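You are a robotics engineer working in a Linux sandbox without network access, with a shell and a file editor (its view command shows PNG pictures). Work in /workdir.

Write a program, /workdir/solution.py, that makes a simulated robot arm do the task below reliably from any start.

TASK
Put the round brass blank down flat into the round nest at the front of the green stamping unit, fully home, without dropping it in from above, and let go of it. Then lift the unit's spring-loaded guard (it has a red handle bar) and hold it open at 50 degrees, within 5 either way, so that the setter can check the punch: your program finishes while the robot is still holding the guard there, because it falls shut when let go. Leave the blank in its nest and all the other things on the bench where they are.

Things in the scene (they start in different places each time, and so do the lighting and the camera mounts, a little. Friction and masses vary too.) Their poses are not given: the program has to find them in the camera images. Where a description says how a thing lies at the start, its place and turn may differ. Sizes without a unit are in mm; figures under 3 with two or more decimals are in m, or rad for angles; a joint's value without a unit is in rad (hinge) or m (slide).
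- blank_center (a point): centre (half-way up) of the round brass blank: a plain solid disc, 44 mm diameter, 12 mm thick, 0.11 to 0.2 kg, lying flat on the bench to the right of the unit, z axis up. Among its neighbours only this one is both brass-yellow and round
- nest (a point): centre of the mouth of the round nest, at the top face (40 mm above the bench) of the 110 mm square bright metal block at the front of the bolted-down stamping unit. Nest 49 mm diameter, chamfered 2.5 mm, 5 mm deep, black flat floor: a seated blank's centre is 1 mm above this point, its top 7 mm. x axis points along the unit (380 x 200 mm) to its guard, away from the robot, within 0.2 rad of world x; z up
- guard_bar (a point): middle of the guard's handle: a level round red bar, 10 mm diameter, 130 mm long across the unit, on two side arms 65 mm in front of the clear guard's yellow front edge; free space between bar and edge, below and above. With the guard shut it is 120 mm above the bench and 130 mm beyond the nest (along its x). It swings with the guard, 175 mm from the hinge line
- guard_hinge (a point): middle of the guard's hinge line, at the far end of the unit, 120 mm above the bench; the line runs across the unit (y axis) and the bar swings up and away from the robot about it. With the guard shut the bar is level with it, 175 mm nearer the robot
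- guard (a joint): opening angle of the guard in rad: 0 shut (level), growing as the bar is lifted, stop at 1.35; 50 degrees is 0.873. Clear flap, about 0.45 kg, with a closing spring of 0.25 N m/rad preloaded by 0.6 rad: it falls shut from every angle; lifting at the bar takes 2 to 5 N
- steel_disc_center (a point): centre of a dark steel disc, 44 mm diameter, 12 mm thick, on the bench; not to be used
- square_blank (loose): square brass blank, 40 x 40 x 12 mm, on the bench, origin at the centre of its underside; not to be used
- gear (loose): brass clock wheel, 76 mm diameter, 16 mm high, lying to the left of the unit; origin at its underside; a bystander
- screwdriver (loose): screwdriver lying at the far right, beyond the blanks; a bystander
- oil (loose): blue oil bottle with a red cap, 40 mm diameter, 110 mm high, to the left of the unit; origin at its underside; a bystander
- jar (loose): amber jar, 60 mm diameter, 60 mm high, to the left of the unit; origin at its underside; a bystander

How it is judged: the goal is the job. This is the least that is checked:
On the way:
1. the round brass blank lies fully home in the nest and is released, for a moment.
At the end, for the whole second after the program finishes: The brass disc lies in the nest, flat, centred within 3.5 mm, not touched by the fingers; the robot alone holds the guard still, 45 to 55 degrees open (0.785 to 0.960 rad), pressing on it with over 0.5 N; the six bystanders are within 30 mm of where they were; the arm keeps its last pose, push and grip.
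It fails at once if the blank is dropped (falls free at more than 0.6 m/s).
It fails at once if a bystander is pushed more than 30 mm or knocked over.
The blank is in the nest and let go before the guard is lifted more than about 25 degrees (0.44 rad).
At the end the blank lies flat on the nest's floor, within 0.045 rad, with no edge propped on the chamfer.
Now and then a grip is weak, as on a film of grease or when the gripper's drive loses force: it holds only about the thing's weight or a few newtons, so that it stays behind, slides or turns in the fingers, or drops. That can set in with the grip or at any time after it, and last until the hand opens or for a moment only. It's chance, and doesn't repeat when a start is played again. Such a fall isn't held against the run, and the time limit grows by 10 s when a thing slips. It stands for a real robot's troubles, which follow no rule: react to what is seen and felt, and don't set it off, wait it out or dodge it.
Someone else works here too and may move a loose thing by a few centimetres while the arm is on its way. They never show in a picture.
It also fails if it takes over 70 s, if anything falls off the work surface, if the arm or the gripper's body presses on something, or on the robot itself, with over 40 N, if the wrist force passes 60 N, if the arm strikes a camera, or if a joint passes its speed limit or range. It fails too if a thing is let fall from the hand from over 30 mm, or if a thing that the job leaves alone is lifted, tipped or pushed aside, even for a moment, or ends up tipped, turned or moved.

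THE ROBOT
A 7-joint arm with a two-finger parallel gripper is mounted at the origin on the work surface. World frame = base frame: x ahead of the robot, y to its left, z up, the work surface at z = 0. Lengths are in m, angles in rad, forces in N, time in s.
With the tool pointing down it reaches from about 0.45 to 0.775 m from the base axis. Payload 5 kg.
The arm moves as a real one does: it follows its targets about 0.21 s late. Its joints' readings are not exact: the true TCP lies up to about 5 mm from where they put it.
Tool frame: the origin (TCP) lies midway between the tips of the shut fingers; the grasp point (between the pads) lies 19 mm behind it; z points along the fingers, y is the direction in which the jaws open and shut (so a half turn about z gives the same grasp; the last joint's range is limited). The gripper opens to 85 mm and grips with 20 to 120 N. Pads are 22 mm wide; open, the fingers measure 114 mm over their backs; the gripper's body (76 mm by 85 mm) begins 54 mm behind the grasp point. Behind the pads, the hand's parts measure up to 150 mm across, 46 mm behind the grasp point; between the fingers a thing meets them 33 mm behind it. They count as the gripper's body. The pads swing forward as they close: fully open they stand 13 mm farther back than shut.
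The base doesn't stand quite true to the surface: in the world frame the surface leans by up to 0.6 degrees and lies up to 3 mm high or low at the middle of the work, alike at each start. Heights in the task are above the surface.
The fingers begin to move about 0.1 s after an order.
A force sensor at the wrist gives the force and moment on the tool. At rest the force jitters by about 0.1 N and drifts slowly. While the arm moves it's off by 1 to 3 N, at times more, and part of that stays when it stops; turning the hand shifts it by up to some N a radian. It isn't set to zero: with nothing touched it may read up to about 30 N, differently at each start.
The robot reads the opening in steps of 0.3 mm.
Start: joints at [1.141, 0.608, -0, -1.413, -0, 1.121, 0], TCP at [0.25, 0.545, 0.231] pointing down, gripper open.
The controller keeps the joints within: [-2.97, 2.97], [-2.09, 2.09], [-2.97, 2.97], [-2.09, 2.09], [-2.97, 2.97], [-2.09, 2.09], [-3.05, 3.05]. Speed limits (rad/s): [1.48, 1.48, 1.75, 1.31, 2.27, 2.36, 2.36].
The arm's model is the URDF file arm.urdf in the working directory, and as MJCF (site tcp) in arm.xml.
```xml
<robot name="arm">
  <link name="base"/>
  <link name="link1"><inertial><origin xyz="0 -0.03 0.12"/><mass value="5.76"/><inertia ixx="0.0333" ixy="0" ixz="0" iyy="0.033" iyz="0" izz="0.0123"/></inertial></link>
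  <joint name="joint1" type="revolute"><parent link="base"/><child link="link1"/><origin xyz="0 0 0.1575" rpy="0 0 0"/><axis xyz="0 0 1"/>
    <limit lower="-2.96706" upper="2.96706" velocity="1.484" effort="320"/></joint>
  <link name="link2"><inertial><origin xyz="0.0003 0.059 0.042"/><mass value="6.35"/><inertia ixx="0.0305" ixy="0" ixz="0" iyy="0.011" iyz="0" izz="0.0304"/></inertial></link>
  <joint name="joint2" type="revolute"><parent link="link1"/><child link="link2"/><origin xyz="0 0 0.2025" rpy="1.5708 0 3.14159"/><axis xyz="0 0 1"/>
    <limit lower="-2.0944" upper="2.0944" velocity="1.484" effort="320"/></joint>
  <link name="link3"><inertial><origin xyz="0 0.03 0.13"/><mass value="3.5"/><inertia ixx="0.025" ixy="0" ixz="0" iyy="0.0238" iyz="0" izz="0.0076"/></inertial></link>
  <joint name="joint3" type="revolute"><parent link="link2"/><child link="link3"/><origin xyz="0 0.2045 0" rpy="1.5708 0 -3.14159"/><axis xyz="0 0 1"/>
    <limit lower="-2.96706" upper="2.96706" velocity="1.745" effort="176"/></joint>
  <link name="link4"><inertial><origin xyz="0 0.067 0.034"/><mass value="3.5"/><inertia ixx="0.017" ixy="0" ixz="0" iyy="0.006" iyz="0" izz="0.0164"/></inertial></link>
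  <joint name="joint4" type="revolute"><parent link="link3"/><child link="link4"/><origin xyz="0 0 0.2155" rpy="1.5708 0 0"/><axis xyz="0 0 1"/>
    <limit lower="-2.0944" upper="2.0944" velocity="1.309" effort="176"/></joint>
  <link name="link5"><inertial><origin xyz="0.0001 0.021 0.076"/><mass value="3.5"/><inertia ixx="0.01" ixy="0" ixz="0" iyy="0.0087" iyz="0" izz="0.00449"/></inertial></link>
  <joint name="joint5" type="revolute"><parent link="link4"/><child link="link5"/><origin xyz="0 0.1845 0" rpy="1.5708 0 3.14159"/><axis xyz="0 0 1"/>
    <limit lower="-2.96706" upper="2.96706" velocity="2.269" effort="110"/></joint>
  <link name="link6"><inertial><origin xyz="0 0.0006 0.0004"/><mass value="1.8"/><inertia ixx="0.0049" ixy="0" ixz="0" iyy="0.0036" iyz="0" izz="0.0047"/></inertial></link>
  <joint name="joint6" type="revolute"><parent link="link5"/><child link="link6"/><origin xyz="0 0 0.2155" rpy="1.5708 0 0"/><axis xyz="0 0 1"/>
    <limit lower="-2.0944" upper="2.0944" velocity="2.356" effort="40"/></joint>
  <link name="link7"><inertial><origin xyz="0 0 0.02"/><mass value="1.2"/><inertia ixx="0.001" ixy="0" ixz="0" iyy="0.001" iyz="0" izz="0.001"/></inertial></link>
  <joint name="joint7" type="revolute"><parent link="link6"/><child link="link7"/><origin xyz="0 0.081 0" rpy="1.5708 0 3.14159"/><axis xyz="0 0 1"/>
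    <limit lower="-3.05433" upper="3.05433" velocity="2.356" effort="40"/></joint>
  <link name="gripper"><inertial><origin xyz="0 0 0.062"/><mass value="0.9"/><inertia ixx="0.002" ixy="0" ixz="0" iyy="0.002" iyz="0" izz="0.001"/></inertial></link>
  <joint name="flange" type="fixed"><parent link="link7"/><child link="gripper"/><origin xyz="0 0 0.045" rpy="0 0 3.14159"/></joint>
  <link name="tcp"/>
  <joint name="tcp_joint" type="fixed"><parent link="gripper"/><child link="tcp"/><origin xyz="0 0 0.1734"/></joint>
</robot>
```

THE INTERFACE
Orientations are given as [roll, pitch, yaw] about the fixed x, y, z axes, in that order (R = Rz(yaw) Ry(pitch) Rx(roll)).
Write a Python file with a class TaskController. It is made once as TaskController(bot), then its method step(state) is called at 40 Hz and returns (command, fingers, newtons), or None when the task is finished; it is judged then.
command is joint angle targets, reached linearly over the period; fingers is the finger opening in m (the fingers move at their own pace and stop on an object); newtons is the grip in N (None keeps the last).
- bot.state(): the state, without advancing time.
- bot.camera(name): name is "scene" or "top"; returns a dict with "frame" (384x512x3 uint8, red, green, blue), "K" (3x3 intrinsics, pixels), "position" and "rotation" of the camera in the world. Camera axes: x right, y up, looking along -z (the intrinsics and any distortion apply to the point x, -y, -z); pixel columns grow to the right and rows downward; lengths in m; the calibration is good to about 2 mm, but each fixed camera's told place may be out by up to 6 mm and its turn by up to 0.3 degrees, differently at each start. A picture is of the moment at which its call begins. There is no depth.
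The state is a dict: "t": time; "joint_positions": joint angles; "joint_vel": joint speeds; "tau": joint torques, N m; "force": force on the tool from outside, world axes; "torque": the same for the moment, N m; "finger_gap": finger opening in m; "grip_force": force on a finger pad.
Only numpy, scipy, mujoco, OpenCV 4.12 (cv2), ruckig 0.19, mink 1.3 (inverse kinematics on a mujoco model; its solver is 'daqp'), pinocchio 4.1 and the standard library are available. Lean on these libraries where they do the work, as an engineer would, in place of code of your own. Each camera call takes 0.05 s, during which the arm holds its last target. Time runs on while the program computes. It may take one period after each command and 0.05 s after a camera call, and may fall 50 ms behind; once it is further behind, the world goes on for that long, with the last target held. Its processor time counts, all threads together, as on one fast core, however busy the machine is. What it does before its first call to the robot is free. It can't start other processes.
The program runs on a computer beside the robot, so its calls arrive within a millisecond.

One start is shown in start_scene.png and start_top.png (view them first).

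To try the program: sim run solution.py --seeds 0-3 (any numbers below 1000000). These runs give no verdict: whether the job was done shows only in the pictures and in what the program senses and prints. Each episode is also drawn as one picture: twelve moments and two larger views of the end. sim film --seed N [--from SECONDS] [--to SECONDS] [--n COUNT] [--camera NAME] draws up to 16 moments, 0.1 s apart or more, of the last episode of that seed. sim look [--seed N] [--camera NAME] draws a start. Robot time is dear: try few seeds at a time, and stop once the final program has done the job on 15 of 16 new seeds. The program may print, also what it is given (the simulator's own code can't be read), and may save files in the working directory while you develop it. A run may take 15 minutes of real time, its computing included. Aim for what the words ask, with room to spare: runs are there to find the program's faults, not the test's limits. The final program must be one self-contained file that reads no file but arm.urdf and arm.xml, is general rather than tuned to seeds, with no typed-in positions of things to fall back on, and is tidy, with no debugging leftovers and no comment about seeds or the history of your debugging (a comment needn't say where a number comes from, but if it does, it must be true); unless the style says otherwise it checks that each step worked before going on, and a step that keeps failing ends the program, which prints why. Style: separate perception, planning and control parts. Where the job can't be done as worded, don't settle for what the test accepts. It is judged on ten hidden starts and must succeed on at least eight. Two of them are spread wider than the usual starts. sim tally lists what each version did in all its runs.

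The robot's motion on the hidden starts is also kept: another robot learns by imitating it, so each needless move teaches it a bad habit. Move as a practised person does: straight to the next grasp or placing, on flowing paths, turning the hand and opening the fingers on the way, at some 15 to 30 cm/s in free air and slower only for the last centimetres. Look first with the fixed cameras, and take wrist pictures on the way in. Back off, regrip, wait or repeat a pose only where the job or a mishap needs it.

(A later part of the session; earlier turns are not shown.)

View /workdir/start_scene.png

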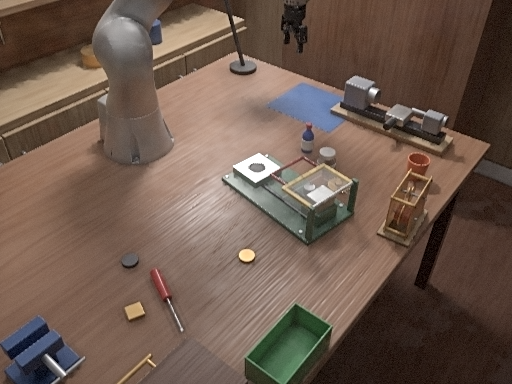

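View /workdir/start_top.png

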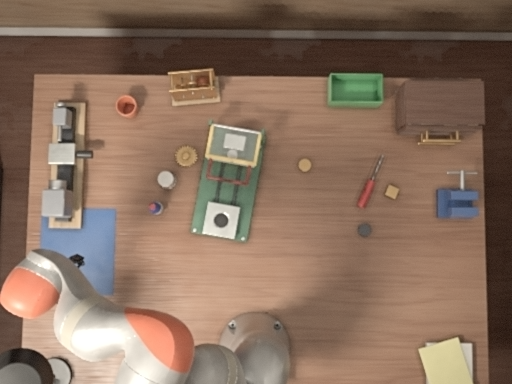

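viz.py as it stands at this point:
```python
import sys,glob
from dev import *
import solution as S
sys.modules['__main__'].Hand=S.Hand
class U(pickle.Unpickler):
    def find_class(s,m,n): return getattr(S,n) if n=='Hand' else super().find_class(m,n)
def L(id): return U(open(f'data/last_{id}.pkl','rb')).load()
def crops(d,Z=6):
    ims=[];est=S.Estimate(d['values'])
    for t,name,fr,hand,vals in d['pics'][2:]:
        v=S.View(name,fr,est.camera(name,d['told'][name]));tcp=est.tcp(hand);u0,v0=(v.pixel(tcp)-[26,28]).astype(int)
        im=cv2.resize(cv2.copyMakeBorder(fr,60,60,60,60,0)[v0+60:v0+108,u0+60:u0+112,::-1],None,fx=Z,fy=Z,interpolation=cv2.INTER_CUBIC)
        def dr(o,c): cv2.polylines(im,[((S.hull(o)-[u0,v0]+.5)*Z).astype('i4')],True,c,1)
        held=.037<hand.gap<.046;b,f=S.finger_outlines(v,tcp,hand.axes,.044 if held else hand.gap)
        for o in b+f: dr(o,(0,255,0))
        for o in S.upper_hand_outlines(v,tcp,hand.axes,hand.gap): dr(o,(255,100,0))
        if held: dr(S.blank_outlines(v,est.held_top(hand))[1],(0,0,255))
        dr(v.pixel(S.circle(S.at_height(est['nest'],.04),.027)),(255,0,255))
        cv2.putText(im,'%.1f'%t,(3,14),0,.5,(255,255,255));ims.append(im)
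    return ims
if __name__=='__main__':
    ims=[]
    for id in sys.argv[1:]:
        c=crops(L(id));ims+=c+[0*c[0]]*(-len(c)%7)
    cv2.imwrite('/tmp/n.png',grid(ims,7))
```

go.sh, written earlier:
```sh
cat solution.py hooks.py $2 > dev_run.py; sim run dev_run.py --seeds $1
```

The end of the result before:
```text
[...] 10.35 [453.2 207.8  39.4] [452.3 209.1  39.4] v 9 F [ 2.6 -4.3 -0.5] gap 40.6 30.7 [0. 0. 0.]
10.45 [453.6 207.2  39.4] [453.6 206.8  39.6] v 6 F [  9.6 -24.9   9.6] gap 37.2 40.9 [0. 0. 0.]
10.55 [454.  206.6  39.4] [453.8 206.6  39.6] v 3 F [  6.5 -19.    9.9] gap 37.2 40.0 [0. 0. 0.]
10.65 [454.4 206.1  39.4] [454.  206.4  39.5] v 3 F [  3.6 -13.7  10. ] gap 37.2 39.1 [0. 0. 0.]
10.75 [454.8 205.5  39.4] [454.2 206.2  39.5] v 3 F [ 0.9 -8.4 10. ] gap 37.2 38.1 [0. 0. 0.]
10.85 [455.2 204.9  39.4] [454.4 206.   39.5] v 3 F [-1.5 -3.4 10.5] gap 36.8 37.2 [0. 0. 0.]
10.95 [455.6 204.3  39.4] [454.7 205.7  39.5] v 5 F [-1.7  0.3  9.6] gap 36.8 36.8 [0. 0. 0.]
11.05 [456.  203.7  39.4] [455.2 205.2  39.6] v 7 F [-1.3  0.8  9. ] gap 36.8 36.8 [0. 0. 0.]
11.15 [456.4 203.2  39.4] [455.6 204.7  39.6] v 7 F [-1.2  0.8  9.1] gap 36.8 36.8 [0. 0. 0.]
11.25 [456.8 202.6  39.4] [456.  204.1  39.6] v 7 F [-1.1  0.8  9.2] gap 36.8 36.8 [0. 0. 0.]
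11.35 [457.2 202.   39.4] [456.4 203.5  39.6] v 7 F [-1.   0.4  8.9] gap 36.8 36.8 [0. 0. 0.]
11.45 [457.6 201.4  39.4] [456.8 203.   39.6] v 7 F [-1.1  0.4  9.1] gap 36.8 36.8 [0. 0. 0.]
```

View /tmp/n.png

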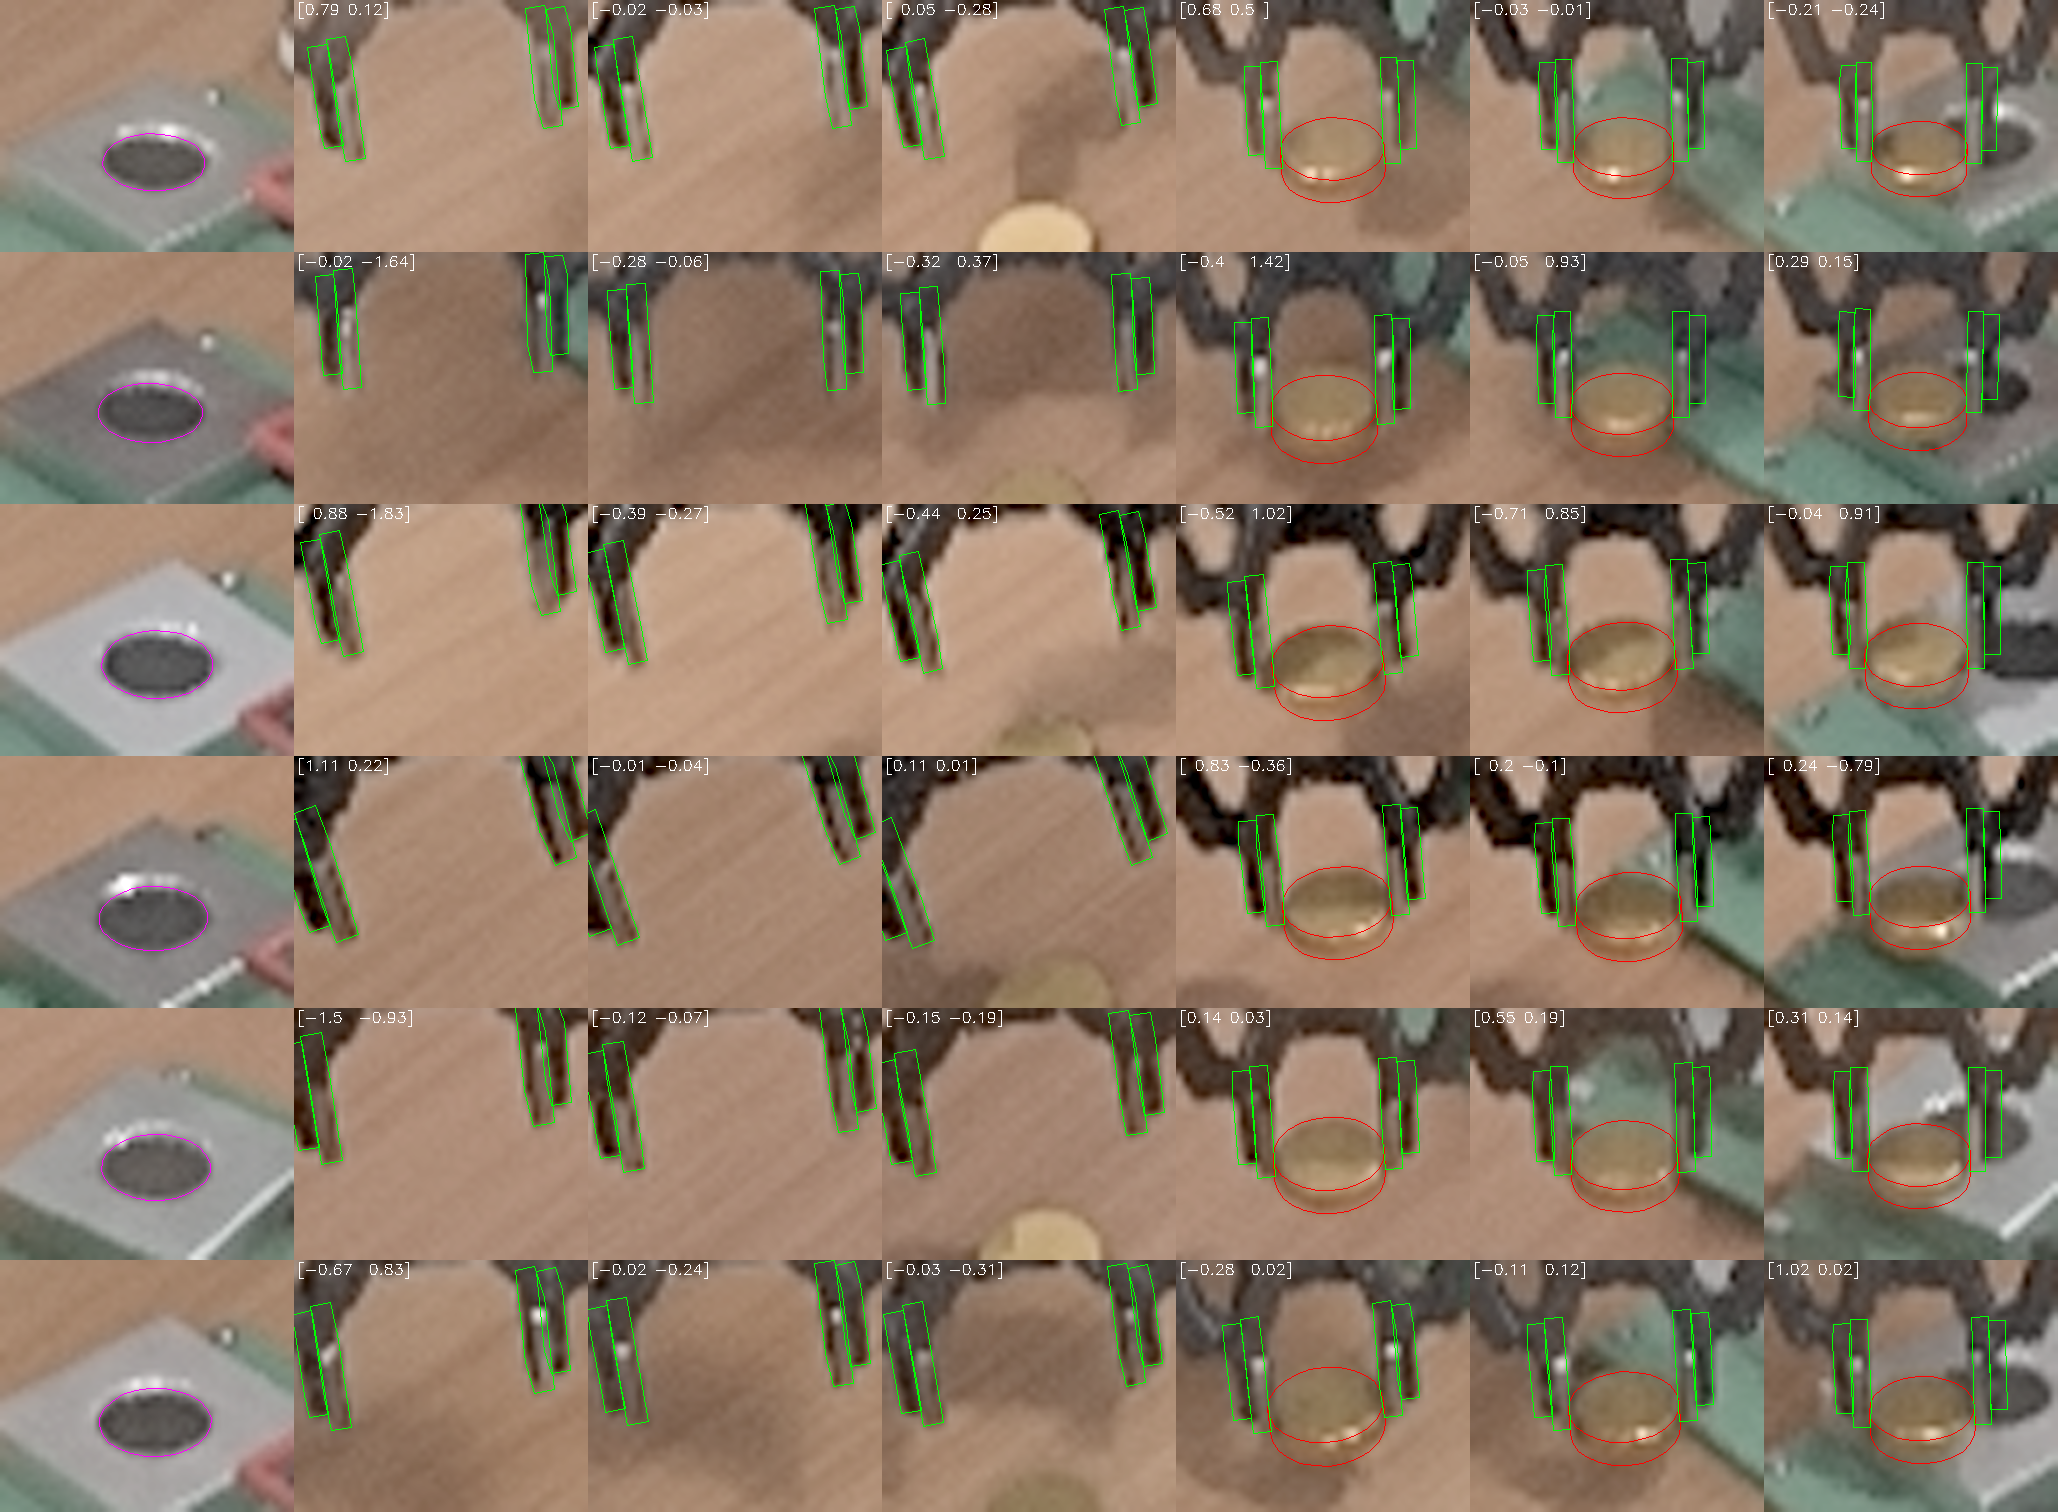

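```bash
cd /workdir; cat > replay.py <<'E'
from viz import *
np.set_printoptions(precision=1,suppress=True,linewidth=220)
AIM={'374848':(-.2,-.2),'386228':(-.4,-2.5),'391552':(-2.1,0),'374831':(-.2,0),'404063':(.5,-.3)}
def G(id): return U(open(f'gt/last_{id}.pkl','rb')).load()
class Run:
    def __init__(s,id):
        s.id=id;s.d=d=G(id);T=d['ticks'];s.T={round(l['t'],3):l for l in T}
        tg=[l for l in T if l['grip_force']>35][3];s.tg=tg['t'];s.qg=tg['joint_positions']
        s.pre=[p for p in d['pics'][2:] if p[0]<s.tg];s.held=[p for p in d['pics'] if s.tg<p[0]<d['touch'][0]]
        s.grasp=S.Hand(tg['tcp'],axes(tg['joint_positions']),.0416);l=s.T[round(d['touch'][-1],3)];ax=axes(l['joint_positions']);s.qn=l['joint_positions']
        s.ac=ax[:,1]*np.sign(ax[0,1]);s.al=ax[:,0]*np.sign(ax[0,0])
        s.centre=S.Hand(d['centre'].position if 'centre' in d else l['tcp']-1e-3*(AIM[id][0]*s.ac+AIM[id][1]*s.al),ax,.0416)
    def camera(s,n): K,p,R=s.d['told'][n];return dict(frame=s.d['pics'][n=='scene'][2],K=K,position=p,rotation=Rot.from_matrix(R).as_euler('xyz'))
    def err(s,P): e=P.best.held_top(s.centre)-S.at_height(P.best['nest'],0);return -np.array([e@s.ac,e@s.al])*1e3
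import mujoco
_m=mujoco.MjModel.from_xml_path('arm.xml');_d=mujoco.MjData(_m)
def axes(q): _d.qpos[:]=q;mujoco.mj_forward(_m,_d);return _d.site_xmat[0].reshape(3,3).copy()
def jac(q): axes(q);J=np.zeros((3,7));mujoco.mj_jacSite(_m,_d,J,None,0);return J
IDS=[f[8:-4] for f in sorted(glob.glob('gt/last_*.pkl')) if f[8:-4] not in('383151','404554')]
RUNS=[Run(i) for i in IDS]
def play(r,fing=slice(-3,None),held=True,hook=None):
    P=S.Perception(r);P.survey()
    for k,(t,n,fr,h,_) in enumerate(r.pre):
        v=P.view(n,fr);P.find_blank(v,h,P.blank,.08)
        if k in range(len(r.pre))[fing]: P.sight_fingers(v,h)
    P.blank_gripped(r.grasp)
    if held:
        for t,n,fr,h,_ in r.held: P.sight_held_blank(P.view(n,fr),h)
    return P
def show(name,**k):
    E=np.array([r.err(play(r,**k)) for r in RUNS]);print(name,'\n across',E[:,0],'\n along ',E[:,1],'rms',np.sqrt((E**2).mean(0)).round(2).tolist(),'mean',E.mean(0))
if __name__=='__main__':
    print(IDS);show('as run');show('no held',held=False);show('all fingers',fing=slice(None));show('all fingers, no held',fing=slice(None),held=False)
E
OMP_NUM_THREADS=1 python replay.py
```

```text
['369901', '371207', '374831', '374848', '381736', '386228', '391552', '396501', '401166', '404063']
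as run 
 across [-0.5 -0.9 -0.2 -0.2  0.7 -0.4 -0.5  1.   0.9  0.5] 
 along  [ 1.6  0.8  0.  -0.2 -0.6 -2.5  3.1 -3.1  4.9 -0.3] rms [0.65, 2.31] mean [0.  0.4]
no held 
 across [ 1.6  0.8 -0.2 -1.1  1.5 -3.4 -1.1 -1.7  4.1  1.5] 
 along  [ 2.3  1.2  0.5  2.2 -0.1  2.5  3.3  2.8  1.9  1. ] rms [2.03, 2.04] mean [0.2 1.8]
all fingers 
 across [-0.5 -1.  -0.3 -0.4  0.8  0.2 -0.8  1.   0.7  0.6] 
 along  [ 1.6  1.   0.2  0.2 -0.6 -1.7  3.  -2.4  4.7 -0.1] rms [0.68, 2.1] mean [0.  0.6]
all fingers, no held 
 across [ 0.9 -0.5 -0.4 -1.7  0.9 -5.  -1.4 -2.4  3.9  1. ] 
 along  [ 2.3  1.7  0.9  2.9 -0.4  2.6  2.6  2.4  3.1  1.4] rms [2.33, 2.2] mean [-0.5  1.9]
```

```bash
cd /workdir && sed -n 1,620p solution.py
```

```bash
cd /workdir && sed -n '620,$p' solution.py
```

```bash
cd /workdir && cat hooks.py go.sh truth2.py replay.py; ls gt data; sim tally
```

```text
"""Seat the round brass blank in the stamping unit's nest, then hold the guard open.

The cameras and the arm are each off by more than the nest's clearance, so perception
keeps one Kalman filter over their errors and the places of the things. It is fed with
sightings of the nest, the blank and the fingers, and with the heights of touches.

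Parts: perception (where things are), planning (which way to go), control (how the arm
follows), and the task, which strings them together and checks each step.

A "point" is in the bench frame (z = 0 on the surface). A "pose" is in the coordinates
of the arm's readings: [x, y, z, lean about x, lean about y, heading of the jaws].
"""
from collections import deque
from dataclasses import dataclass

import cv2
import mink
import mujoco
import numpy as np
from ruckig import InputParameter, OutputParameter, Result, Ruckig
from scipy.interpolate import BSpline
from scipy.optimize import approx_fprime, least_squares
from scipy.spatial.transform import Rotation
from scipy.special import expit

PERIOD = 0.025
UP = np.array([0.0, 0.0, 1.0])

# The bench's surface in the arm's readings, z = SURFACE @ [x, y, 1], calibrated by touch.
SURFACE = np.array([0.0019, -0.0042, -0.00006])

# The things. Unit frame: origin on the bench under the nest, x towards the guard.
BLANK_RADIUS, BLANK_HEIGHT = 0.022, 0.012
NEST_RADIUS, NEST_CHAMFER, NEST_DEPTH = 0.0245, 0.0025, 0.005
BLOCK_HALF, BLOCK_TOP, PLATE_TOP = 0.055, 0.040, 0.015
NEST_FLOOR = BLOCK_TOP - NEST_DEPTH
HINGE_X, HINGE_Z, BAR_REACH, BAR_HALF = 0.305, 0.120, 0.175, 0.065
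FRAME_REACH, FRAME_HALF = 0.106, 0.079
GUARD_ANGLE = np.radians(50)
# Outlines as (x from, x to, half width).
BLOCK = (-BLOCK_HALF, BLOCK_HALF, BLOCK_HALF)
PLATE = (-0.060, 0.320, 0.100)
HANDLE = (0.125, 0.195, 0.070)
FLAP = (0.190, 0.315, 0.095)

# The hand.
PAD_HALF_WIDTH, PAD_LENGTH, FINGER_THICKNESS = 0.011, 0.0375, 0.0145
KNUCKLE_HALF_SPAN, KNUCKLE_HALF_WIDTH = 0.070, 0.020
GRIP_HEIGHT = 0.0065  # fingertips above the blank's underside: they clear the block
BAR_DEPTH = 0.020     # bar behind the TCP
BLANK_OPENING, RELEASE_OPENING, BAR_OPENING = 0.066, 0.056, 0.040
BLANK_SQUEEZE = 0.030  # ordered opening; the fingers only get there without the blank
BLANK_GRIP, BAR_GRIP = 40.0, 20.0


class Mishap(Exception):
    """A step went wrong in a way that another try can mend."""


class Failure(Exception):
    """The job cannot be finished."""


def direction(angle):
    return np.array([np.cos(angle), np.sin(angle), 0.0])


def at_height(point, z):
    return np.array([point[0], point[1], z])


def nearest_heading(heading, to):
    """The one of the equivalent jaw headings (half a turn apart) nearest to `to`."""
    return to + (heading - to + np.pi / 2) % np.pi - np.pi / 2


def tip_setback(gap):
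    """How far behind the TCP the fingertips stand: the pads swing on a link."""
    return 0.0572 - np.sqrt(0.0575 ** 2 - (gap / 2 - 0.0057) ** 2)


@dataclass
class Hand:
    """The TCP and its axes as the joints read them, and the finger opening."""
    position: np.ndarray
    axes: np.ndarray
    gap: float


@dataclass
class Unit:
    """Geometry of the stamping unit, placed on the bench."""
    origin: np.ndarray
    yaw: float

    @property
    def axes(self):
        return np.column_stack([direction(self.yaw), direction(self.yaw + np.pi / 2), UP])

    def distance(self, points, outline):
        """Level distance of points from an outline; zero inside it."""
        local = (np.asarray(points) - self.origin) @ self.axes
        dx = np.maximum(outline[0] - local[..., 0], local[..., 0] - outline[1])
        dy = np.abs(local[..., 1]) - outline[2]
        return np.hypot(np.maximum(dx, 0), np.maximum(dy, 0))

    def guard_distance(self, points):
        return np.minimum(self.distance(points, HANDLE), self.distance(points, FLAP))

    def on_guard(self, angle, reach=BAR_REACH, side=0.0):
        """Points of the guard, `reach` from the hinge line and `side` along it."""
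        local = np.broadcast_arrays(HINGE_X - reach * np.cos(angle), side,
                                    HINGE_Z + reach * np.sin(angle))
        return self.origin + np.stack(local, axis=-1) @ self.axes.T


# ----------------------------------------------------------------------------------------
# Perception
# ----------------------------------------------------------------------------------------

CELL = 0.002  # size of a pixel in a plan view
SEAT_TOLERANCE = 0.006  # the blank's play in the nest, plus the error of seeing it
NEST_DARK_DEPTH = 0.0017  # in pictures the nest is dark from this depth down
# A pad and its backing as they show in pictures: half width, inner and outer face counted
# from the gripping face, and how far short of the fingertip they seem to end.
FINGER_LOOKS = ((0.0092, -0.0005, 0.0065, 0.0030), (0.0065, 0.0065, 0.0134, 0.0084))


def project(matrix, points):
    image = np.asarray(points) @ matrix[:, :3].T + matrix[:, 3]
    return image[..., :2] / image[..., 2:]


class View:
    """A picture and the 3x4 matrix that takes bench points into it."""

    def __init__(self, name, frame, matrix):
        self.name, self.frame, self.matrix = name, frame.astype(np.float32), matrix
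        self.size = np.array(frame.shape[:2])
        self.eye = -np.linalg.solve(matrix[:, :3], matrix[:, 3])

    def pixel(self, points):
        return project(self.matrix, points)

    def point(self, pixel, z):
        """Where a pixel's ray meets the level z."""
        ray = np.linalg.solve(self.matrix[:, :3], np.append(pixel, 1.0))
        return self.eye + ray * (z - self.eye[2]) / ray[2]

    def colours(self, points):
        """Colours at a two-dimensional array of points."""
        pixels = self.pixel(points).astype(np.float32)
        return cv2.remap(self.frame, pixels, None, cv2.INTER_LINEAR,
                         borderMode=cv2.BORDER_REPLICATE)

    def plan(self, centre, half):
        """The level through `centre` as seen from above: its points and their colours."""
        steps = np.arange(-round(half / CELL), round(half / CELL) + 1) * CELL
        points = centre + np.stack(np.meshgrid(steps, steps, [0.0], indexing="ij"), -1)[:, :, 0]
        return points, self.colours(points)


def chroma(colours):
    return np.moveaxis(colours / (colours.sum(axis=-1, keepdims=True) + 30), -1, 0)


def brassiness(colours):
    """About 0.1 on brass and yellow paint, 0 on wood, steel and green paint."""
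    r, g, b = chroma(colours)
    return np.minimum.reduce([2 * g - r - b + 0.04, g - b - 0.02, r - b])


def redness(colours):
    r, g, b = chroma(colours)
    return r - 2 * g + b


def greenness(colours):
    r, g, _ = chroma(colours)
    return g - r


def ring_mean(image, inner, outer):
    """Mean of a plan view over a ring around each of its pixels."""
    n = int(outer / CELL)
    radius = np.hypot(*np.mgrid[-n:n + 1, -n:n + 1]) * CELL
    ring = ((radius >= inner) & (radius <= outer)).astype(np.float32)
    return cv2.filter2D(image.astype(np.float32), -1, ring / ring.sum())


def circle(centre, radius):
    angles = np.linspace(0, 2 * np.pi, 24, endpoint=False)
    return centre + radius * np.column_stack([np.cos(angles), np.sin(angles), 0 * angles])


def box(origin, axes, xs, ys, zs):
    return origin + np.array([[x, y, z] for x in xs for y in ys for z in zs]) @ axes.T


def hull(pixels):
    return cv2.convexHull(np.asarray(pixels, np.float32))[:, 0]


def overlap(first, second):
    return cv2.intersectConvexConvex(hull(first), hull(second))[1][:, 0]


def pixels_within(view, outlines, but_not=()):
    """(column, row) of the pixels inside some convex outlines and outside others."""
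    mask = np.zeros(view.frame.shape[:2], np.uint8)
    for shapes, value in ((outlines, 1), (but_not, 0)):
        for shape in shapes:
            cv2.fillConvexPoly(mask, np.round(hull(shape)).astype(np.int32), value)
    found = cv2.findNonZero(mask)
    return np.zeros((0, 2), int) if found is None else found[:, 0]


@dataclass
class Sighting:
    pixel: np.ndarray
    doubt: np.ndarray


class Sketch:
    """Convex patches of plain colour, laid back to front over a background.

    Sliding the sketch until it explains the picture best places a thing to a fraction of
    a pixel. The colours are solved for on the way, so the lighting does not matter.
    """
    BLUR = 0.35  # softness of an edge, pixels
    KINSHIP = 4.0  # neighbouring pixels err alike, so they tell less than their number says
    LEAST_DOUBT = 0.22

    def __init__(self, frame, window, outlines, backdrop=None):
        self.seen = self.channels(frame[window[:, 1], window[:, 0]])
        columns = [np.ones((len(window), 1)), (window - window.mean(axis=0)) / 10]
        if backdrop is not None:
            columns.append(backdrop[window[:, 1], window[:, 0]] / 100)
        self.background = np.hstack(columns)
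        self.patches = []
        for outline in outlines:
            corners = hull(outline).astype(float)
            edges = np.roll(corners, -1, axis=0) - corners
            normals = edges[:, ::-1] * [1, -1] / np.linalg.norm(edges, axis=1, keepdims=True)
            beyond = normals @ window.T - np.sum(normals * corners, axis=1, keepdims=True)
            self.patches.append((normals, beyond))

    @staticmethod
    def channels(colours):
        """Brightness and two colour differences, which shadows and grain disturb less."""
        return colours @ np.array([[1 / 3, 1, 0], [1 / 3, -1, 1], [1 / 3, 0, -1]])

    def errors(self, shift):
        columns, clear = [], 1.0
        for normals, beyond in reversed(self.patches):
            cover = expit(((normals @ shift)[:, None] - beyond).min(axis=0) / self.BLUR)
            columns.append(cover * clear)
            clear = clear * (1 - cover)
        design = np.column_stack(columns + [self.background * clear[:, None]])
        normal = design.T @ design + 1e-3 * np.eye(design.shape[1])
        return (design @ np.linalg.solve(normal, design.T @ self.seen) - self.seen).ravel()

    def locate(self, pixel):
        """Sighting of the point of the sketch that was drawn at `pixel`."""
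        best = least_squares(self.errors, np.zeros(2), method="lm", xtol=3e-3, ftol=1e-4,
                             max_nfev=40)
        covariance = np.linalg.inv(best.jac.T @ best.jac + 1e-6 * np.eye(2))
        doubt = self.KINSHIP * best.fun.std() * np.sqrt(np.diag(covariance))
        return Sighting(pixel + best.x, np.hypot(doubt, self.LEAST_DOUBT))


def search_nest(view, centre, half):
    """Rough place of the dark round floor in a grey block on a green plate, or None."""
    points, colours = view.plan(at_height(centre, BLOCK_TOP), half + 0.1)
    grey = np.log(colours.min(axis=-1) + 10)
    score = ring_mean(grey, 0.032, 0.050) - ring_mean(grey, 0, 0.021)
    score[np.abs(points - points.mean(axis=(0, 1))).max(axis=-1) > half] = 0
    if view.name == "top":
        score[ring_mean(greenness(colours), 0.070, 0.095) < -0.02] = 0
    best = np.unravel_index(score.argmax(), score.shape)
    return points[best] if score[best] > 0.15 else None


def fit_nest(view, mouth):
    """Sighting of the middle of the nest's mouth."""
    dark = overlap(*(view.pixel(circle(mouth - depth * UP, NEST_RADIUS))
                     for depth in (0.0, NEST_DARK_DEPTH)))
    window = pixels_within(view, [view.pixel(circle(mouth, 0.042))])
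    face = np.median(view.colours(circle(mouth, 0.038)[None])[0], axis=0)
    without_glints = np.minimum(view.frame, 1.05 * face)
    return Sketch(without_glints, window, [dark]).locate(view.pixel(mouth))


def guard_match(view, units, angles):
    """How well the red handle and yellow frame show, for each unit and guard angle."""
    def outline(near, far, half):
        reach, side = np.linspace(near, far, 20), np.linspace(0.4 * half, half, 10)
        return (np.concatenate([reach, reach, np.full(20, far)]),
                np.concatenate([np.full(20, -half), np.full(20, half), -side, side]))

    def colours(reach, side):
        return view.colours(np.array([unit.on_guard(angle, reach, side)
                                      for unit in units for angle in angles]))

    handle = colours(*outline(FRAME_REACH + 0.012, BAR_REACH, BAR_HALF))
    frame = colours(*outline(0.02, FRAME_REACH, FRAME_HALF))
    return redness(handle).clip(0, 0.2).mean(axis=1) + brassiness(frame).clip(0, 0.1).mean(axis=1)


def peak_of(values, scores):
    """Middle of the top of the highest peak."""
    weights = np.maximum(scores - (0.8 * scores.max() + 0.2 * np.median(scores)), 0)
    return np.average(values, weights=weights + 1e-12)


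def squareness(view, top):
    """Fourfold ripple along a blob's rim, as a share of its contrast: 0 when round."""
    angles = np.linspace(0, 2 * np.pi, 48, endpoint=False)
    spokes = np.column_stack([np.cos(angles), np.sin(angles), 0 * angles])
    radii = np.array([0.010, 0.021, 0.023, 0.025, 0.036])
    rings = Sketch.channels(view.colours(top + radii[:, None, None] * spokes))
    contrast = np.median(rings[0], axis=0) - np.median(rings[-1], axis=0)
    rim = rings[1:-1].mean(axis=0) @ contrast / (contrast @ contrast + 1)
    return 2 * abs(np.mean(rim * np.exp(4j * angles)))


def blank_outlines(view, top, height=BLANK_HEIGHT):
    face = circle(top, BLANK_RADIUS)
    return [view.pixel(np.vstack([face, face - height * UP])), view.pixel(face)]


def fit_blank(view, top, hidden=(), height=BLANK_HEIGHT):
    """Sighting of the middle of the free blank's top face, or None if it is hidden."""
    window = pixels_within(view, [view.pixel(circle(top - 0.003 * UP, 0.038))], hidden)
    if len(window) < 60:
        return None
    return Sketch(view.frame, window, blank_outlines(view, top, height)).locate(view.pixel(top))


def resting_place(view, unit, pixel):
    """Middle of the blank's top face, from its pixel and what lies under that."""
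    on_block = view.point(pixel, BLOCK_TOP + BLANK_HEIGHT)
    if unit.distance(on_block, BLOCK) == 0:
        for sunk, off_centre in ((NEST_DEPTH, SEAT_TOLERANCE), (NEST_DEPTH / 2, BLANK_RADIUS)):
            in_nest = view.point(pixel, on_block[2] - sunk)  # seated, or tipped over the rim
            if np.linalg.norm((in_nest - unit.origin)[:2]) < off_centre:
                return in_nest
        return on_block
    on_plate = view.point(pixel, PLATE_TOP + BLANK_HEIGHT)
    return on_plate if unit.distance(on_plate, PLATE) == 0 else view.point(pixel, BLANK_HEIGHT)


def brass_blobs(view, unit, centre, half, hidden=()):
    """(squareness, sighting) of the blank-sized brass things near `centre`, roundest first."""
    level = 0.75 * BLANK_HEIGHT
    points, colours = view.plan(at_height(centre, level), half + 0.04)

    def raised(z):
        return points + (view.eye - points) * (z - level) / (view.eye[2] - level)

    brass = brassiness(colours).clip(0, 0.09)
    glare = colours[..., :2].min(axis=-1) > 245
    brass[glare & (unit.distance(raised(BLOCK_TOP), PLATE) > 0)] = 0.09
    brass = ring_mean(brass, 0, 0.012)
    # A blob stands out against both its sides in every direction; a line does not.
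    steps = [np.round(direction(angle)[:2] * 0.038 / CELL).astype(int)
             for angle in np.linspace(0, np.pi, 8, endpoint=False)]
    sides = [np.roll(brass, step, (0, 1)) + np.roll(brass, -step, (0, 1)) for step in steps]
    score = ring_mean(brass - np.max(sides, axis=0) / 2, 0, 0.012)
    score[unit.distance(raised(HINGE_Z), FLAP) < 0.005] = 0
    score[np.abs(points - at_height(centre, level)).max(axis=-1) > half] = 0
    peaks = score == cv2.dilate(score, np.ones((21, 21), np.uint8))
    peaks &= score > max(0.018, min(0.6 * score.max(), 0.028))
    blobs = []
    for point in points[peaks][np.argsort(-score[peaks])][:3]:
        rough = view.pixel(at_height(point, BLANK_HEIGHT))
        seen = fit_blank(view, resting_place(view, unit, rough), hidden)
        if seen and np.linalg.norm(seen.pixel - rough) < 3:
            blobs.append((squareness(view, resting_place(view, unit, seen.pixel)), seen))
    return sorted(blobs, key=lambda blob: blob[0])


def clutter_near(view, blank):
    """Points of the bench around the blank where something grey, brass or red shows."""
    points, colours = view.plan(at_height(blank, 0.008), 0.11)
    r, _, b = chroma(colours)
    warmth = (r - b).clip(0, 0.5)
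    wood = cv2.medianBlur((warmth * 500).astype(np.uint8), 41) / 500
    brass, red = brassiness(colours), redness(colours)
    taken = (warmth < 0.7 * wood) | (brass > np.median(brass) + 0.025) | (red > np.median(red) + 0.07)
    taken = cv2.morphologyEx(taken.astype(np.uint8), cv2.MORPH_OPEN, np.ones((2, 2), np.uint8))
    away = np.linalg.norm((points - blank)[..., :2], axis=-1)
    return points[(taken > 0) & (away > BLANK_RADIUS + 0.012) & (away < 0.08)]


def finger_outlines(view, tcp, axes, gap, margin=0.0):
    """Outlines of the fingers' parts: (those behind what they hold, those in front of it)."""
    tip = -tip_setback(gap)
    behind, in_front = [], []
    for side in (-1, 1):
        parts = [view.pixel(box(tcp, axes, (-half - margin, half + margin),
                                (side * (gap / 2 + inner - margin),
                                 side * (gap / 2 + outer + margin)),
                                (tip - short + margin, tip - 0.045)))
                 for half, inner, outer, short in FINGER_LOOKS]
        if side * (view.eye - tcp) @ axes[:, 1] > gap / 2:
            in_front += parts
        else:
            behind += parts[::-1]
    return behind, in_front


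def upper_hand_outlines(view, tcp, axes, gap):
    """Generous outlines of the hand's parts behind the pads."""
    root = -tip_setback(gap) - PAD_LENGTH - 0.002
    outlines = [box(tcp, axes, (-0.04, 0.04), (-0.045, 0.045), (-0.072, -0.20))]
    for side in (-1, 1):
        outlines.append(np.vstack([
            box(tcp, axes, (-0.02, 0.02), (side * gap / 2, side * (gap / 2 + 0.028)), (root,)),
            box(tcp, axes, (-0.02, 0.02), (0, side * KNUCKLE_HALF_SPAN), (-0.10,))]))
    return [view.pixel(corners) for corners in outlines]


def fit_fingers(view, backdrop, tcp, hand):
    """Sighting of the TCP from the look of the empty fingers, or None if they are hidden."""
    def outlines(margin):
        behind, in_front = finger_outlines(view, tcp, hand.axes, hand.gap, margin)
        return behind + in_front

    window = pixels_within(view, outlines(0.008),
                           upper_hand_outlines(view, tcp, hand.axes, hand.gap))
    if len(window) < 60:
        return None
    # First the whole-pixel shift at which the fingers darken the backdrop most.
    inside = np.isin(window @ [1, 1000], pixels_within(view, outlines(0.0)) @ [1, 1000])
    shifts = np.mgrid[-6:7, -6:7].reshape(2, -1).T
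    columns, rows = np.moveaxis(window + shifts[:, None], -1, 0)
    if min(columns.min(), rows.min()) < 0 or np.any([rows.max(), columns.max()] >= view.size):
        return None
    shade = np.log((view.frame[rows, columns].sum(-1) + 60) / (backdrop[rows, columns].sum(-1) + 60))
    shift = shifts[np.argmax(shade[:, ~inside].mean(axis=1) - shade[:, inside].mean(axis=1))]
    sketch = Sketch(view.frame, window + shift, [part + shift for part in outlines(0.0)], backdrop)
    return sketch.locate(view.pixel(tcp) + shift)


def fit_held_blank(view, backdrop, tcp, hand, top):
    """Sighting of the gripped blank's top face, helped by the fingers on either side."""
    gap = 2 * BLANK_RADIUS
    around = sum(finger_outlines(view, tcp, hand.axes, gap, 0.008),
                 [view.pixel(circle(top - 0.004 * UP, 0.035))])
    window = pixels_within(view, around, upper_hand_outlines(view, tcp, hand.axes, gap))
    behind, in_front = finger_outlines(view, tcp, hand.axes, gap)
    outlines = behind + blank_outlines(view, top) + in_front
    return Sketch(view.frame, window, outlines, backdrop).locate(view.pixel(top))


class Estimate:
    """One guess at everything that is uncertain, and what follows from it."""
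    SPREAD = {
        "top": [0.003] * 3 + [0.003] * 3,  # a camera's shift and turn
        "scene": [0.003] * 3 + [0.003] * 3,
        "arm": [0.002, 0.002, 0.0004],     # error of the TCP: outward, sideways, up
        "arm_slope": [0.004, 0.004],       # growth of the first two with reach
        "nest": [0.05, 0.05],
        "blank": [0.05, 0.05],
        "held": [0.01] * 3,                # top of the gripped blank in the tool frame
    }
    PARTS = {name: slice(end - len(spread), end) for (name, spread), end
             in zip(SPREAD.items(), np.cumsum([len(spread) for spread in SPREAD.values()]))}

    def __init__(self, values):
        self.values = values

    def __getitem__(self, name):
        return self.values[self.PARTS[name]]

    def camera(self, name, told):
        K, position, axes = told
        axes = axes @ cv2.Rodrigues(self[name][3:])[0]
        from_bench = np.column_stack([np.eye(3), -position - self[name][:3]])
        from_bench[2, [0, 1, 3]] += SURFACE
        return K @ np.diag([1, -1, -1]) @ axes.T @ from_bench

    def arm_error(self, position):
        """What to add to a reading of the TCP to get its point in the bench frame."""
        radius = np.hypot(*position[:2])
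        out, side = self["arm"][:2] + self["arm_slope"] * (radius - 0.5)
        x, y = position[:2] / radius
        return np.array([out * x - side * y, out * y + side * x,
                         self["arm"][2] - SURFACE @ [position[0], position[1], 1]])

    def tcp(self, hand):
        return hand.position + self.arm_error(hand.position)

    def reading_for(self, point):
        return point - self.arm_error(point)

    def held_top(self, hand):
        return self.tcp(hand) + hand.axes @ self["held"]


class Belief:
    """Extended Kalman filter over an Estimate."""

    def __init__(self):
        spread = np.concatenate(list(Estimate.SPREAD.values()))
        self.best, self.covariance = Estimate(np.zeros(len(spread))), np.diag(spread ** 2)

    def linearise(self, model):
        def evaluate(values):
            return np.atleast_1d(model(Estimate(values)))
        values = self.best.values
        return evaluate(values), np.atleast_2d(approx_fprime(values, evaluate, 1e-6))

    def spread_of(self, model):
        slope = self.linearise(model)[1]
        return slope @ self.covariance @ slope.T

    def update(self, model, measured, noise, gate=5.0):
        """Take in a measurement, unless it is more than `gate` deviations off."""
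        expected, slope = self.linearise(model)
        surprise = measured - expected
        inverse = np.linalg.inv(slope @ self.covariance @ slope.T
                                + np.diag(np.atleast_1d(noise) ** 2))
        if surprise @ inverse @ surprise > gate ** 2:
            return False
        gain = self.covariance @ slope.T @ inverse
        self.best = Estimate(self.best.values + gain @ surprise)
        self.covariance -= gain @ slope @ self.covariance
        return True

    def assign(self, name, model, noise):
        """Replace one part by a function of the whole, give or take `noise`."""
        part = Estimate.PARTS[name]
        value, slope = self.linearise(model)
        change = np.eye(len(self.covariance))
        change[part] = slope
        self.best.values[part] = value
        self.covariance = change @ self.covariance @ change.T
        self.covariance[part, part] += np.diag(np.broadcast_to(noise, value.shape) ** 2)


class Perception:
    """Takes the pictures and keeps what is known about the scene."""
    ROUND_ENOUGH = 0.3

    def __init__(self, bot):
        self.bot, self.belief, self.told = bot, Belief(), {}
        self.yaw = self.backdrop = self.clutter = self.other_brass = None
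        self.blank_level = BLANK_HEIGHT

    @property
    def best(self):
        return self.belief.best

    @property
    def unit(self):
        return Unit(at_height(self.best["nest"], 0.0), self.yaw)

    @property
    def blank(self):
        """Middle of the top face of the blank, where it was last seen lying."""
        return at_height(self.best["blank"], self.blank_level)

    @property
    def level_around_blank(self):
        underside = self.blank_level - BLANK_HEIGHT
        return BLOCK_TOP if underside > BLOCK_TOP - 2 * NEST_DEPTH else underside

    def heading_across_view(self, point):
        """Jaw heading at which the scene camera looks through between the fingers."""
        sight = point - self.told["scene"][1]
        return np.arctan2(sight[1], sight[0]) + np.pi / 2

    def view(self, name, frame):
        return View(name, frame, self.best.camera(name, self.told[name]))

    def picture(self, name="scene"):
        shot = self.bot.camera(name)
        axes = Rotation.from_euler("xyz", shot["rotation"]).as_matrix()
        self.told[name] = (shot["K"], shot["position"], axes)
        return self.view(name, shot["frame"])

    def take_in(self, view, point_of, seen):
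        """Update the belief with the sighting of a point. False if there is none or it is absurd."""
        def pixel(guess):
            return project(guess.camera(view.name, self.told[view.name]), point_of(guess))
        return seen is not None and self.belief.update(pixel, seen.pixel, seen.doubt)

    def survey(self):
        """Find the unit and the blank from above, then again from the side."""
        top, scene = self.picture("top"), self.picture("scene")
        mouth = search_nest(top, np.array([0.5, 0.0]), 0.4)
        if mouth is None:
            raise Failure("the nest is not to be seen from above")
        self.belief.assign("nest", lambda _: mouth[:2], 0.05)
        self.sight_nest(top, mouth)
        yaws = np.arange(-0.45, 0.45, 0.004)
        units = [Unit(self.unit.origin, yaw) for yaw in yaws]
        self.yaw = peak_of(yaws, guard_match(top, units, [0.0]))
        self.sight_nest(scene, search_nest(scene, mouth, 0.04))

        top, scene = self.view("top", top.frame), self.view("scene", scene.frame)
        right_of_unit = self.unit.origin + self.unit.axes @ [0.05, -0.48, 0]
        blobs = brass_blobs(top, self.unit, right_of_unit, 0.38)
        if not blobs or blobs[0][0] > self.ROUND_ENOUGH:
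            raise Failure("no round brass blank is to be seen to the right of the unit")
        self.place_blank(top, blobs[0][1])
        self.other_brass = [top.point(seen.pixel, BLANK_HEIGHT) for _, seen in blobs[1:]]
        self.clutter = clutter_near(top, self.blank)
        self.sight_blank(scene, fit_blank(scene, self.blank))

        # What the scene camera will see behind the hand: this picture, less the blank.
        hole = np.zeros(scene.size, np.uint8)
        covered = pixels_within(scene, [scene.pixel(circle(self.blank - 0.004 * UP, 0.036))])
        hole[covered[:, 1], covered[:, 0]] = 1
        bare = cv2.inpaint(scene.frame.astype(np.uint8), hole, 3, cv2.INPAINT_TELEA)
        self.backdrop = bare.astype(np.float32)

    def sight_nest(self, view, rough):
```

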